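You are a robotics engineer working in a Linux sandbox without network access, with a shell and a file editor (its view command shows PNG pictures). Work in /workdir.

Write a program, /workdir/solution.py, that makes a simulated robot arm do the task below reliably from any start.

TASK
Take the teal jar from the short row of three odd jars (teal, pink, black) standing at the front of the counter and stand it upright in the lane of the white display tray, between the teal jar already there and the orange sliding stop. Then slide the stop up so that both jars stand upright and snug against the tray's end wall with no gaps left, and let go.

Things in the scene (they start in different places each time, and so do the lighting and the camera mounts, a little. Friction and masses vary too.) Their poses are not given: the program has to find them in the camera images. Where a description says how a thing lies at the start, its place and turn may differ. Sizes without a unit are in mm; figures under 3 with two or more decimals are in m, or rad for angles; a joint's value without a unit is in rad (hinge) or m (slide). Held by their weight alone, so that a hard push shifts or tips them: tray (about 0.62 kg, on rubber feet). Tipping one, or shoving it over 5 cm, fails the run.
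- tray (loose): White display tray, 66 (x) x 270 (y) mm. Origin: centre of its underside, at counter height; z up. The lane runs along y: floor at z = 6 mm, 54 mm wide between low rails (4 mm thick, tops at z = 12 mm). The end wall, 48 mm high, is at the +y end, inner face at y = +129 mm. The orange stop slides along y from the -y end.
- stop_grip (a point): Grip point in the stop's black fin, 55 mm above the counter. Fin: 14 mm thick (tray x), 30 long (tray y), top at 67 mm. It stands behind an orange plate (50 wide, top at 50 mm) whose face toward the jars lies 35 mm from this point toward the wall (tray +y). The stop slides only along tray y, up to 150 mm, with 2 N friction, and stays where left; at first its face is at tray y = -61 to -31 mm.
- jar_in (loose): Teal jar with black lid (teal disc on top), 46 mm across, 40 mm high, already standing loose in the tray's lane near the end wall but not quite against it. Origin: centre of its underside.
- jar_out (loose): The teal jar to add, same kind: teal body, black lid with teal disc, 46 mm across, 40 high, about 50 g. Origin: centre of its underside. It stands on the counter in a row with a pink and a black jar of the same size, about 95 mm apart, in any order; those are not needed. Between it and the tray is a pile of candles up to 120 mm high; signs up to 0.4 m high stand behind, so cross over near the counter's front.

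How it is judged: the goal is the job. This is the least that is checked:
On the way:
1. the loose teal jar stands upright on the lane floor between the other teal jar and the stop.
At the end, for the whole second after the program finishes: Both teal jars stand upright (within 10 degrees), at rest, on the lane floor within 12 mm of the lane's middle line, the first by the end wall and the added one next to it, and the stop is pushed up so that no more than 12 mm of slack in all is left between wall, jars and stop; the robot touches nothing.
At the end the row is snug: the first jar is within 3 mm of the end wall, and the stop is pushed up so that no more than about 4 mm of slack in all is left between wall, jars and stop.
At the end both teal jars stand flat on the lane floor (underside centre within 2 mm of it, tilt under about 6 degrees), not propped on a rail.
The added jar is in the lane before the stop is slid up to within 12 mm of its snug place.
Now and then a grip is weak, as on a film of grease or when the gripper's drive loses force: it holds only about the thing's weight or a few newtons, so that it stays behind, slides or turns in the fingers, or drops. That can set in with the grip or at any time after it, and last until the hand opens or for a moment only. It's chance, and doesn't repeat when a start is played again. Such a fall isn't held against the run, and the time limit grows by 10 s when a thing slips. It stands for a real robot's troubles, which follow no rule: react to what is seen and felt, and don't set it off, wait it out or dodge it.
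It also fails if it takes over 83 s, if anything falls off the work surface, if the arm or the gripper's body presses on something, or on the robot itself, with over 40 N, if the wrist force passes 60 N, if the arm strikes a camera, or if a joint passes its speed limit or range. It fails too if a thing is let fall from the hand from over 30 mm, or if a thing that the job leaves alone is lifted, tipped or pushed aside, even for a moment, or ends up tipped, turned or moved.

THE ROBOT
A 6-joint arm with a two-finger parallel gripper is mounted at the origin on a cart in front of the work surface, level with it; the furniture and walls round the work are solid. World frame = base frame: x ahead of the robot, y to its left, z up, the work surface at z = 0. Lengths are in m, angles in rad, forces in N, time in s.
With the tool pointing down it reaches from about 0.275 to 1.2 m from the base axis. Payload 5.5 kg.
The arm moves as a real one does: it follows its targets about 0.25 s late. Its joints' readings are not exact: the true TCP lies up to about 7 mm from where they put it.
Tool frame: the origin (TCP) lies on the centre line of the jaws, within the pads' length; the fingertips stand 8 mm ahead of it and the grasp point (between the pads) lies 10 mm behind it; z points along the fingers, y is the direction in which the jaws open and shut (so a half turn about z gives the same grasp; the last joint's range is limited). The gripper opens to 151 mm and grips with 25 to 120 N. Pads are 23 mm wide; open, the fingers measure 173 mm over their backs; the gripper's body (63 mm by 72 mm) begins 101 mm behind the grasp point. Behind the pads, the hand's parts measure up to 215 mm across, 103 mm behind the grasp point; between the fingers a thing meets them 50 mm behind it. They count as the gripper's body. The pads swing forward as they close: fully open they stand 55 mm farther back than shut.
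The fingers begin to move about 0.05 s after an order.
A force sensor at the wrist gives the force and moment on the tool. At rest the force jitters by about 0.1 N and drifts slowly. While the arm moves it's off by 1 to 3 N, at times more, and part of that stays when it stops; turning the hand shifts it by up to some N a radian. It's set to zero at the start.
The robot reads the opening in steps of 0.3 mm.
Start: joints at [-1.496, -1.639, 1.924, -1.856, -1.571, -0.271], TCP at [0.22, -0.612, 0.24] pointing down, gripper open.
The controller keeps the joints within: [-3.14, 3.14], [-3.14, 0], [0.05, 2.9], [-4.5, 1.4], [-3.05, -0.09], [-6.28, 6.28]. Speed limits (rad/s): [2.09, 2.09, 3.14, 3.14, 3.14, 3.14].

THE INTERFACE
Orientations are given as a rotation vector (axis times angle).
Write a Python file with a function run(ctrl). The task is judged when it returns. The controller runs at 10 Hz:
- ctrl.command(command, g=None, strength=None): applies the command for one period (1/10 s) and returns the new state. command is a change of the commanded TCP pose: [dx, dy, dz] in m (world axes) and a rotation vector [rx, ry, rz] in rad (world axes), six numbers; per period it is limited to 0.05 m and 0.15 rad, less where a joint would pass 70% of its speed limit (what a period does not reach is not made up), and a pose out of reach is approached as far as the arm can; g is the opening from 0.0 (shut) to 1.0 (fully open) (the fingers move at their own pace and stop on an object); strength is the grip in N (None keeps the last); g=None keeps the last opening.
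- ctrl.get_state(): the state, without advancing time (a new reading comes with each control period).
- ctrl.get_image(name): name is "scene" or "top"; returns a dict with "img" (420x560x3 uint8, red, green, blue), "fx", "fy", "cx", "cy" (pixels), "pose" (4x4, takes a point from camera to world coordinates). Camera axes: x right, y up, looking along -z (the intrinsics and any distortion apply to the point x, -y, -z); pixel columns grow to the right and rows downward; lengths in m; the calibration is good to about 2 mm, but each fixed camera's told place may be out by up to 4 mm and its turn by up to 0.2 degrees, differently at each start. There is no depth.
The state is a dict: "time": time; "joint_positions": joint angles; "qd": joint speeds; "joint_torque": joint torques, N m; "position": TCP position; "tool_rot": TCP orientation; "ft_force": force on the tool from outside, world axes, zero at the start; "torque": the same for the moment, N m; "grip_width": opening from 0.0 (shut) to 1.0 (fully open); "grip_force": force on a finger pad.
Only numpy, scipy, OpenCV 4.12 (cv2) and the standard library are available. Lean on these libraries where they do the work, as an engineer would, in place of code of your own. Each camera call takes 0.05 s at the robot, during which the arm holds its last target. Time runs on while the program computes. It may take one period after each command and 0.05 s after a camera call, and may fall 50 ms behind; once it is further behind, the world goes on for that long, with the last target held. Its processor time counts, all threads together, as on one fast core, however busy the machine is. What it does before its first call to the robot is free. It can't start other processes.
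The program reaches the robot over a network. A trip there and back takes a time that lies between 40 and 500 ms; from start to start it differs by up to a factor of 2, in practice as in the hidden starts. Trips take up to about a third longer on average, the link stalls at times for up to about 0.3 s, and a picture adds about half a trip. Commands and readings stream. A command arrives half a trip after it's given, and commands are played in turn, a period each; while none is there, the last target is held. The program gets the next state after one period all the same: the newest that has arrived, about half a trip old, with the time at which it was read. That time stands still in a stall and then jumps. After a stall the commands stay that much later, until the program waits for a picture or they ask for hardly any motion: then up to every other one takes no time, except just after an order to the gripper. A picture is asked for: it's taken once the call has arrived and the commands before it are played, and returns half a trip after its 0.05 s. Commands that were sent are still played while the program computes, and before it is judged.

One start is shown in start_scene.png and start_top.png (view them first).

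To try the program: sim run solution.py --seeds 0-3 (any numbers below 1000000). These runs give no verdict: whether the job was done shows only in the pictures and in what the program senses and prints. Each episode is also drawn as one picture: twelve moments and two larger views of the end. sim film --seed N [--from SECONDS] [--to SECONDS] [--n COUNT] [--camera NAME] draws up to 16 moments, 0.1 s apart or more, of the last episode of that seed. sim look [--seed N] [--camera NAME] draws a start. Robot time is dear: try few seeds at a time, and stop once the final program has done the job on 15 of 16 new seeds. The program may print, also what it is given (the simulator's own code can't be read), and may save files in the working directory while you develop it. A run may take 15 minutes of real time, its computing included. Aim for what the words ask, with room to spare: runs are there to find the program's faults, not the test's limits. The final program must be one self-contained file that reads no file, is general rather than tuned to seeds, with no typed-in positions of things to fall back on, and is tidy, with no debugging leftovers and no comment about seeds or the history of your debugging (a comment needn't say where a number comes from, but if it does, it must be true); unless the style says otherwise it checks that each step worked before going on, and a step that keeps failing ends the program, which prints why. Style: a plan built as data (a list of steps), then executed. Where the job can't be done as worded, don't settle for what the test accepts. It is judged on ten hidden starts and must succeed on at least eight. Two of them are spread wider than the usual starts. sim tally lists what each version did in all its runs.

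```bash
cd /workdir; ls -la; sim --help; nproc; python3 -V
```

View /workdir/start_scene.png

View /workdir/start_top.png

```text
total 616
drwxr-xr-x  3 agent agent   4096 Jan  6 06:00 .
drwxr-xr-x 23 root  root    4096 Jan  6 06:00 ..
drwxr-xr-x  2 agent agent   4096 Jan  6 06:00 pics
-rw-r--r--  1 agent agent 250637 Jan  1  1970 start_scene.png
-rw-r--r--  1 agent agent 363458 Jan  1  1970 start_top.png
usage: sim [-h] {run,look,film,tally} ...

positional arguments:
  {run,look,film,tally}

options:
  -h, --help            show this help message and exit
4
Python 3.13.15
```

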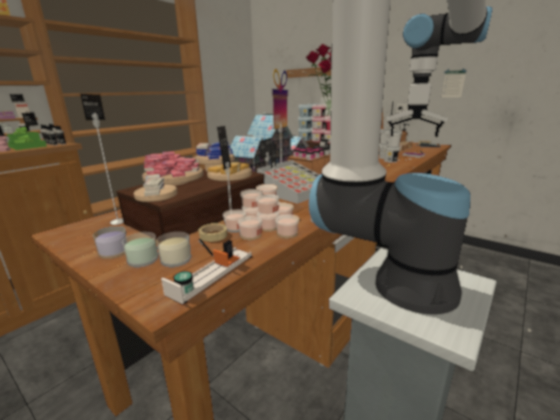

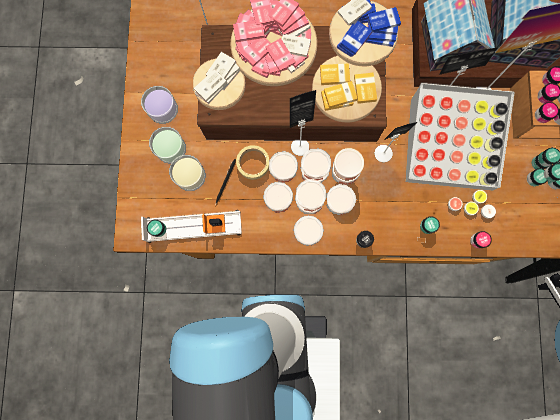

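```bash
cd /workdir; for c in run look film tally; do sim $c --help; done; ls pics; python3 -c "import cv2,scipy,numpy;print(cv2.__version__,scipy.__version__,numpy.__version__)"; python3 -c "import matplotlib"; sim look --seed 1; ls pics
```

```text
usage: sim run [-h] [--seeds SEEDS] [--film] program

positional arguments:
  program

options:
  -h, --help     show this help message and exit
  --seeds SEEDS
  --film
usage: sim look [-h] [--seed SEED] [--camera CAMERA]

options:
  -h, --help       show this help message and exit
  --seed SEED
  --camera CAMERA
usage: sim film [-h] [--seed SEED] [--from START] [--to STOP] [--n N]
                [--camera CAMERA]

options:
  -h, --help       show this help message and exit
  --seed SEED
  --from START
  --to STOP
  --n N
  --camera CAMERA
usage: sim tally [-h] [program]

positional arguments:
  program

options:
  -h, --help  show this help message and exit
4.12.0 1.16.1 2.3.5
picture: /workdir/pics/look_1.png
look_1.png
Traceback (most recent call last):
  File "<string>", line 1, in <module>
    import matplotlib
ModuleNotFoundError: No module named 'matplotlib'
```

View /workdir/pics/look_1.png

```bash
cd /workdir; mkdir -p data; cat > grab.py <<'E'
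import numpy as np, pickle, os, time
def run(ctrl):
    s=ctrl.get_state(); print(s)
    d={n:ctrl.get_image(n) for n in ("top","scene")}
    d['top2']=ctrl.get_image('top')
    for n in d: print({k:v for k,v in d[n].items() if k!='img'})
    print(ctrl.get_state()['time'])
    pickle.dump(d,open('/workdir/data/g_%d.pkl'%time.time_ns(),'wb'))
E
sim run grab.py --seeds 0-3; ls data
```

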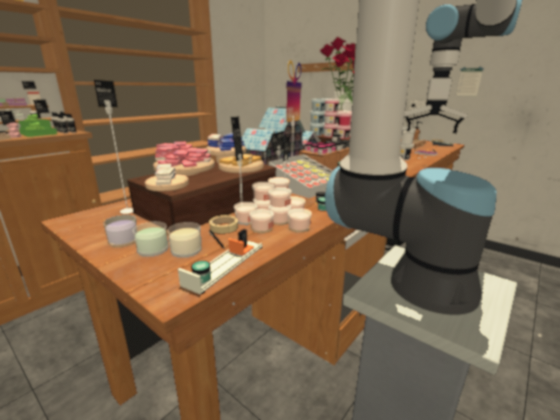

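```text
seed 0: ran (1.97 s)
  peaks (forces smoothed over 0.04 s; joint_speed as a share of its limit): {'wrist_N': 0.03, 'joint_speed': 0.0}
  printed:
    {'time': 0.0, 'joint_positions': array([-1.49601351, -1.63870735,  1.92422591, -1.85629481, -1.5708    ,
           -0.27103529]), 'qd': array([ 0.0005474 , -0.00039486, -0.0014777 , -0.00075075, -0.00063181,
           -0.00028872]), 'joint_torque': array([ 2.09808007e-02, -4.06555259e+01, -4.70594869e+01, -4.53148405e+00,
           -5.47011196e-03,  9.83629357e-03]), 'position': array([ 0.22030345, -0.61152777,  0.23999755]), 'tool_rot': array([-2.57050173e+00,  1.80611251e+00,  2.44675379e-05]), 'ft_force': array([0., 0., 0.]), 'torque': array([-3.72108151e-05, -5.23568056e-04,  3.16711762e-04]), 'grip_force': 0.0, 'grip_width': 0.9990716180371354}
    {'fx': 492.4797125325897, 'fy': 492.4797125325897, 'cx': 288.5067769589562, 'cy': 209.43767513705922, 'pose': array([[ 0.00402156,  0.98486856, -0.17325631,  0.27301277],
           [-0.99998896,  0.00438192,  0.0016975 , -0.0076924 ],
           [ 0.00243101,  0.17324757,  0.98487531,  1.35839052],
           [ 0.        ,  0.        ,  0.        ,  1.        ]])}
    {'fx': 312.09058389516497, 'fy': 312.09058389516497, 'cx': 272.0631755226453, 'cy': 212.04526562892542, 'pose': array([[-0.78319675,  0.20899227, -0.58559806, -0.12925148],
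           [-0.62127975, -0.30058439,  0.72364391,  0.69903717],
           [-0.02478565,  0.93057577,  0.36525938,  0.43320961],
           [ 0.        ,  0.        ,  0.        ,  1.        ]])}
    {'fx': 492.4797125325897, 'fy': 492.4797125325897, 'cx': 288.5067769589562, 'cy': 209.43767513705922, 'pose': array([[ 0.00402156,  0.98486856, -0.17325631,  0.27301277],
           [-0.99998896,  0.00438192,  0.0016975 , -0.0076924 ],
           [ 0.00243101,  0.17324757,  0.98487531,  1.35839052],
           [ 0.        ,  0.        ,  0.        ,  1.        ]])}
    0.6083
seed 1: ran (2.46 s)
  peaks (forces smoothed over 0.04 s; joint_speed as a share of its limit): {'wrist_N': 0.03, 'joint_speed': 0.0}
  printed:
    {'time': 0.0, 'joint_positions': array([-1.49599706, -1.63869227,  1.92420296, -1.85631119, -1.57079535,
           -0.27099177]), 'qd': array([-0.00026713,  0.00017933, -0.00130398, -0.00030955,  0.00163477,
            0.00073903]), 'joint_torque': array([ 2.63226667e-02, -4.06878281e+01, -4.70472949e+01, -4.52782578e+00,
            2.17508487e-02,  2.29224045e-02]), 'position': array([ 0.22031682, -0.61154394,  0.2400054 ]), 'tool_rot': array([ 2.57048595e+00, -1.80615338e+00,  5.33868292e-06]), 'ft_force': array([0., 0., 0.]), 'torque': array([0.00606845, 0.0040454 , 0.00228666]), 'grip_force': 0.0, 'grip_width': 0.9990716180371354}
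    {'fx': 492.4797125325897, 'fy': 492.4797125325897, 'cx': 288.5067769589562, 'cy': 209.43767513705922, 'pose': array([[-0.01918371,  0.98867557, -0.14883752,  0.27526255],
           [-0.99980275, -0.01820411,  0.00794137, -0.01913796],
           [ 0.00514199,  0.1489605 ,  0.98882978,  1.35549475],
           [ 0.        ,  0.        ,  0.        ,  1.        ]])}
    {'fx': 312.09058389516497, 'fy': 312.09058389516497, 'cx': 272.0631755226453, 'cy': 212.04526562892542, 'pose': array([[-0.75934953,  0.23823446, -0.60550196, -0.1139456 ],
           [-0.65066902, -0.28410162,  0.70421311,  0.71683782],
           [-0.00425626,  0.92872526,  0.37074421,  0.43779418],
           [ 0.        ,  0.        ,  0.        ,  1.        ]])}
    {'fx': 492.4797125325897, 'fy': 492.4797125325897, 'cx': 288.5067769589562, 'cy': 209.43767513705922, 'pose': array([[-0.01918371,  0.98867557, -0.14883752,  0.27526255],
           [-0.99980275, -0.01820411,  0.00794137, -0.01913796],
           [ 0.00514199,  0.1489605 ,  0.98882978,  1.35549475],
           [ 0.        ,  0.        ,  0.        ,  1.        ]])}
    1.0583
seed 2: ran (2.05 s)
  peaks (forces smoothed over 0.04 s; joint_speed as a share of its limit): {'wrist_N': 0.03, 'joint_speed': 0.0}
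  printed:
    {'time': 0.0, 'joint_positions': array([-1.49597491, -1.63869171,  1.92421354, -1.85629634, -1.57081326,
           -0.27097857]), 'qd': array([-0.00041401, -0.00055608,  0.00045089,  0.00016445,  0.00106404,
           -0.00115482]), 'joint_torque': array([ 2.10692942e-02, -4.07095420e+01, -4.70604496e+01, -4.53197513e+00,
           -3.23490592e-03, -1.77614821e-02]), 'position': array([ 0.2203225 , -0.61152798,  0.2399962 ]), 'tool_rot': array([-2.57049115e+00,  1.80613986e+00,  4.22987331e-05]), 'ft_force': array([0., 0., 0.]), 'torque': array([-9.31576154e-05,  8.81613420e-04,  6.64818907e-04]), 'grip_force': 0.0, 'grip_width': 0.9990716180371354}
    {'fx': 492.4797125325897, 'fy': 492.4797125325897, 'cx': 288.5067769589562, 'cy': 209.43767513705922, 'pose': array([[-0.02875263,  0.98539439, -0.16784272,  0.25978119],
           [-0.99956052, -0.02955555, -0.0022871 , -0.02570606],
           [-0.00721438,  0.1677032 ,  0.98581113,  1.38212923],
           [ 0.        ,  0.        ,  0.        ,  1.        ]])}
    {'fx': 312.09058389516497, 'fy': 312.09058389516497, 'cx': 272.0631755226453, 'cy': 212.04526562892542, 'pose': array([[-0.76683833,  0.24248001, -0.5942747 , -0.13327554],
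           [-0.6418342 , -0.28565975,  0.71165116,  0.69712574],
           [ 0.00280081,  0.92714721,  0.37468681,  0.44378471],
           [ 0.        ,  0.        ,  0.        ,  1.        ]])}
    {'fx': 492.4797125325897, 'fy': 492.4797125325897, 'cx': 288.5067769589562, 'cy': 209.43767513705922, 'pose': array([[-0.02875263,  0.98539439, -0.16784272,  0.25978119],
           [-0.99956052, -0.02955555, -0.0022871 , -0.02570606],
           [-0.00721438,  0.1677032 ,  0.98581113,  1.38212923],
           [ 0.        ,  0.        ,  0.        ,  1.        ]])}
    0.6917
seed 3: ran (2.19 s)
  peaks (forces smoothed over 0.04 s; joint_speed as a share of its limit): {'wrist_N': 0.03, 'joint_speed': 0.0}
  printed:
    {'time': 0.0, 'joint_positions': array([-1.49599087, -1.63869467,  1.92419711, -1.85629821, -1.57077321,
           -0.27100044]), 'qd': array([-0.00060799,  0.00056021, -0.00016924,  0.00039892,  0.00011763,
           -0.00087822]), 'joint_torque': array([ 4.51864989e-04, -4.07460236e+01, -4.70659992e+01, -4.50433875e+00,
            8.38938418e-03, -3.54971550e-03]), 'position': array([ 0.22032911, -0.61153994,  0.24000925]), 'tool_rot': array([-2.57048914e+00,  1.80612710e+00, -2.75182072e-05]), 'ft_force': array([0., 0., 0.]), 'torque': array([-0.00477735,  0.00074827,  0.0036419 ]), 'grip_force': 0.0, 'grip_width': 0.9990716180371354}
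    {'fx': 492.4797125325897, 'fy': 492.4797125325897, 'cx': 288.5067769589562, 'cy': 209.43767513705922, 'pose': array([[-0.01243971,  0.98767556, -0.15601998,  0.27526422],
           [-0.99990571, -0.01319463, -0.00380385, -0.02625669],
           [-0.0058156 ,  0.15595795,  0.98774658,  1.37746805],
           [ 0.        ,  0.        ,  0.        ,  1.        ]])}
    {'fx': 312.09058389516497, 'fy': 312.09058389516497, 'cx': 272.0631755226453, 'cy': 212.04526562892542, 'pose': array([[-0.75779824,  0.25504553, -0.60057773, -0.12437332],
           [-0.65212929, -0.26548878,  0.71010076,  0.70835019],
           [ 0.02166138,  0.92976743,  0.36750959,  0.44790394],
           [ 0.        ,  0.        ,  0.        ,  1.        ]])}
    {'fx': 492.4797125325897, 'fy': 492.4797125325897, 'cx': 288.5067769589562, 'cy': 209.43767513705922, 'pose': array([[-0.01243971,  0.98767556, -0.15601998,  0.27526422],
           [-0.99990571, -0.01319463, -0.00380385, -0.02625669],
           [-0.0058156 ,  0.15595795,  0.98774658,  1.37746805],
           [ 0.        ,  0.        ,  0.        ,  1.        ]])}
    0.8083
4 run
g_1799215262401171063.pkl
g_1799215263414189992.pkl
g_1799215263874064571.pkl
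g_1799215263906050819.pkl
```

```bash
cd /workdir; cat > v.py <<'E'
import pickle,glob,cv2,numpy as np
R=[];S=[]
for f in sorted(glob.glob('data/g_*.pkl')):
    d=pickle.load(open(f,'rb'))
    R.append(cv2.resize(d['top']['img'][160:280,110:560],None,fx=3.5,fy=3.5,interpolation=cv2.INTER_CUBIC))
    S.append(cv2.resize(d['scene']['img'][190:320,140:340],None,fx=4,fy=4,interpolation=cv2.INTER_CUBIC))
cv2.imwrite('a.png',np.vstack(R)[...,::-1])
cv2.imwrite('b.png',np.vstack([np.hstack(S[:2]),np.hstack(S[2:4])])[...,::-1])
E
python3 v.py
```

View /workdir/a.png

View /workdir/b.png

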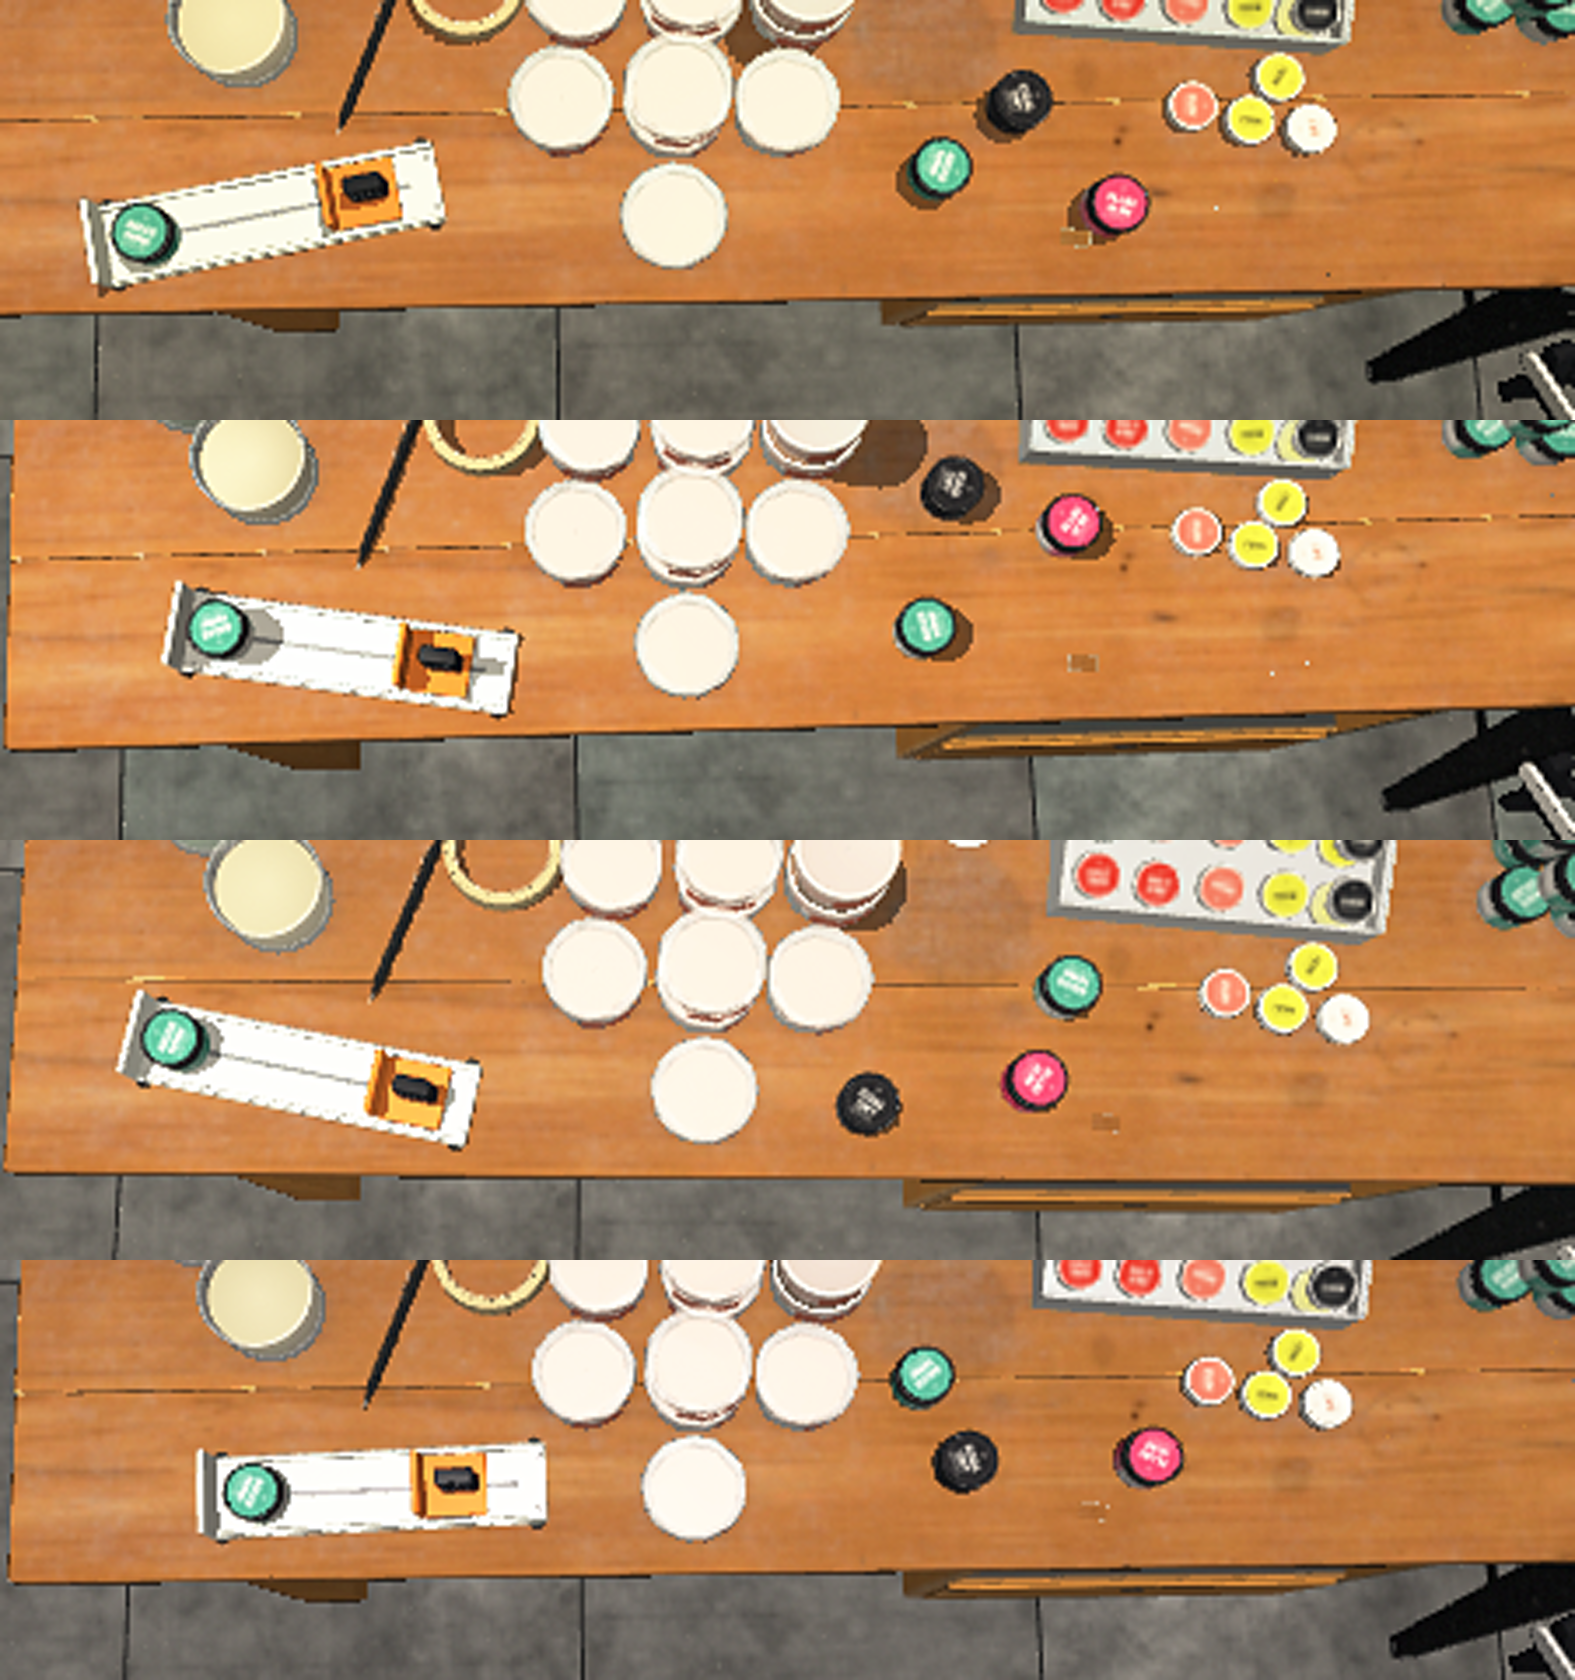

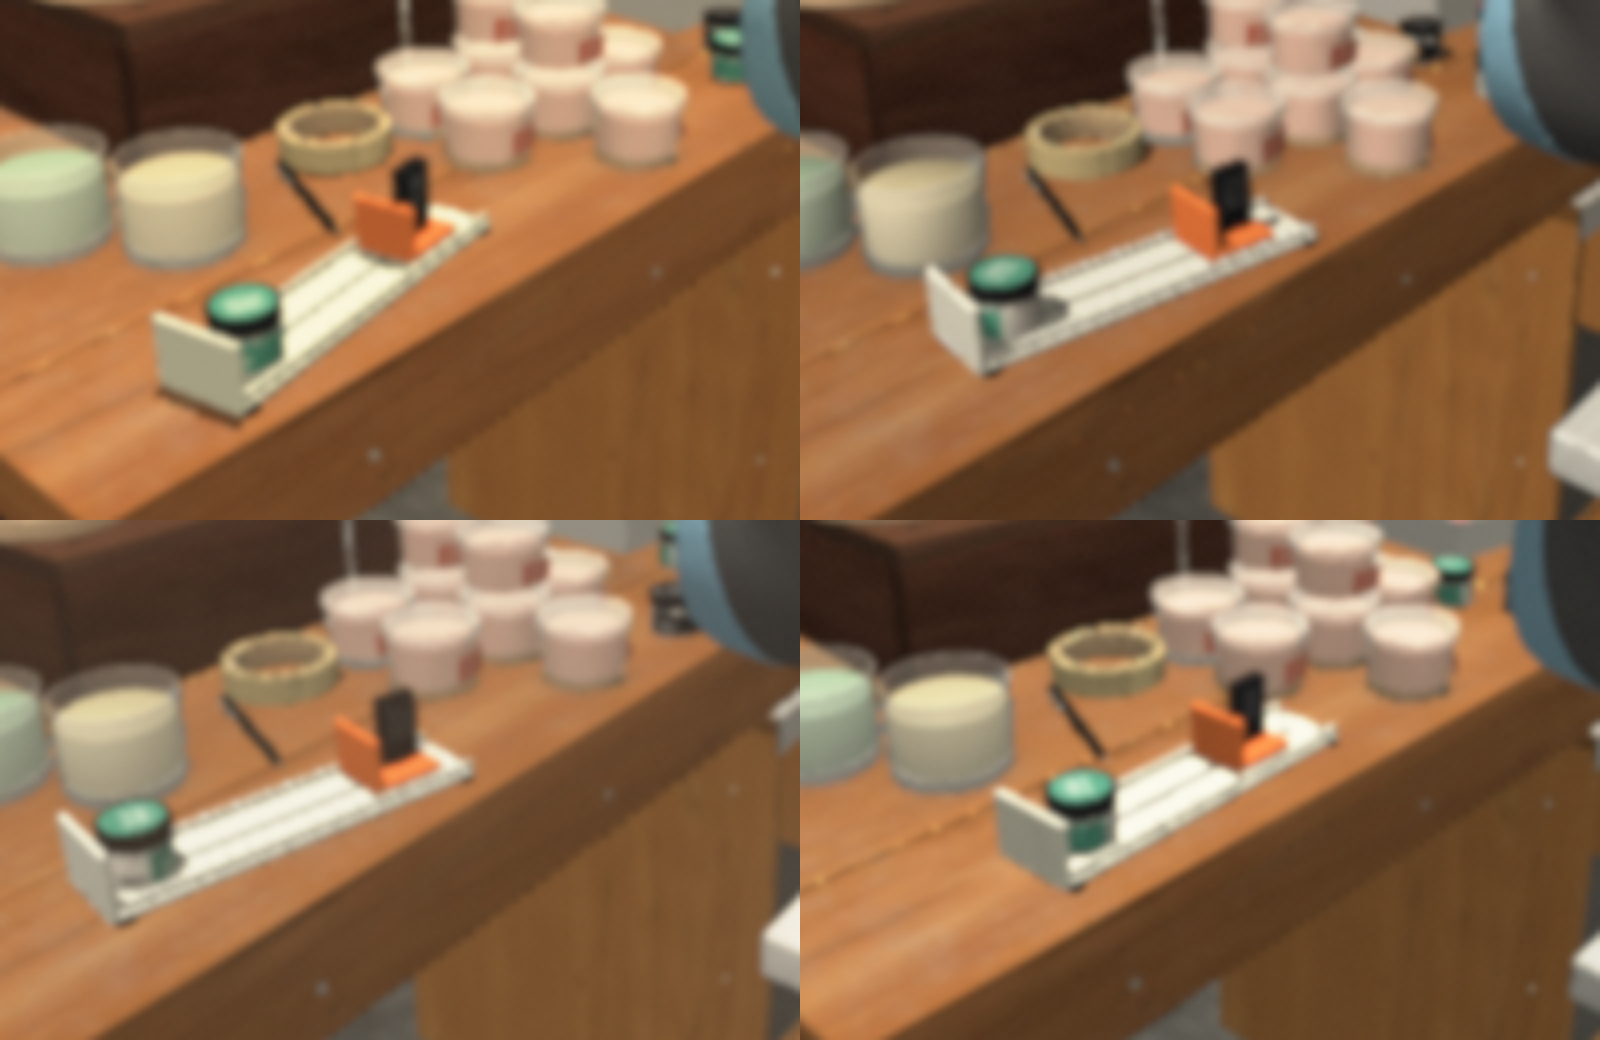

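```bash
cd /workdir; for s in $(seq 10 33); do sim look --seed $s --camera top >/dev/null; done; python3 -c "
import cv2,numpy as np
I=[cv2.imread(f'pics/look_{s}.png') for s in range(10,34)]
print(I[0].shape)
I=[i[130:275] for i in I]
cv2.imwrite('a.png',np.vstack([np.hstack(I[k:k+3]) for k in range(0,24,3)]))"; ls pics
```

View /workdir/a.png

```text
(420, 560, 3)
look_1.png
look_10.png
look_11.png
look_12.png
look_13.png
look_14.png
look_15.png
look_16.png
look_17.png
look_18.png
look_19.png
look_2.png
look_20.png
look_21.png
look_22.png
look_23.png
look_24.png
look_25.png
look_3.png
look_4.png
look_5.png
look_6.png
look_7.png
look_8.png
look_9.png
[ WARN:0@0.201] global loadsave.cpp:275 findDecoder imread_('pics/look_26.png'): can't open/read file: check file path/integrity
[ WARN:0@0.201] global loadsave.cpp:275 findDecoder imread_('pics/look_27.png'): can't open/read file: check file path/integrity
[ WARN:0@0.201] global loadsave.cpp:275 findDecoder imread_('pics/look_28.png'): can't open/read file: check file path/integrity
[ WARN:0@0.201] global loadsave.cpp:275 findDecoder imread_('pics/look_29.png'): can't open/read file: check file path/integrity
[ WARN:0@0.201] global loadsave.cpp:275 findDecoder imread_('pics/look_30.png'): can't open/read file: check file path/integrity
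[ WARN:0@0.201] global loadsave.cpp:275 findDecoder imread_('pics/look_31.png'): can't open/read file: check file path/integrity
[ WARN:0@0.201] global loadsave.cpp:275 findDecoder imread_('pics/look_32.png'): can't open/read file: check file path/integrity
[ WARN:0@0.201] global loadsave.cpp:275 findDecoder imread_('pics/look_33.png'): can't open/read file: check file path/integrity
Traceback (most recent call last):
  File "<string>", line 5, in <module>
    I=[i[130:275] for i in I]
       ~^^^^^^^^^
TypeError: 'NoneType' object is not subscriptable
```

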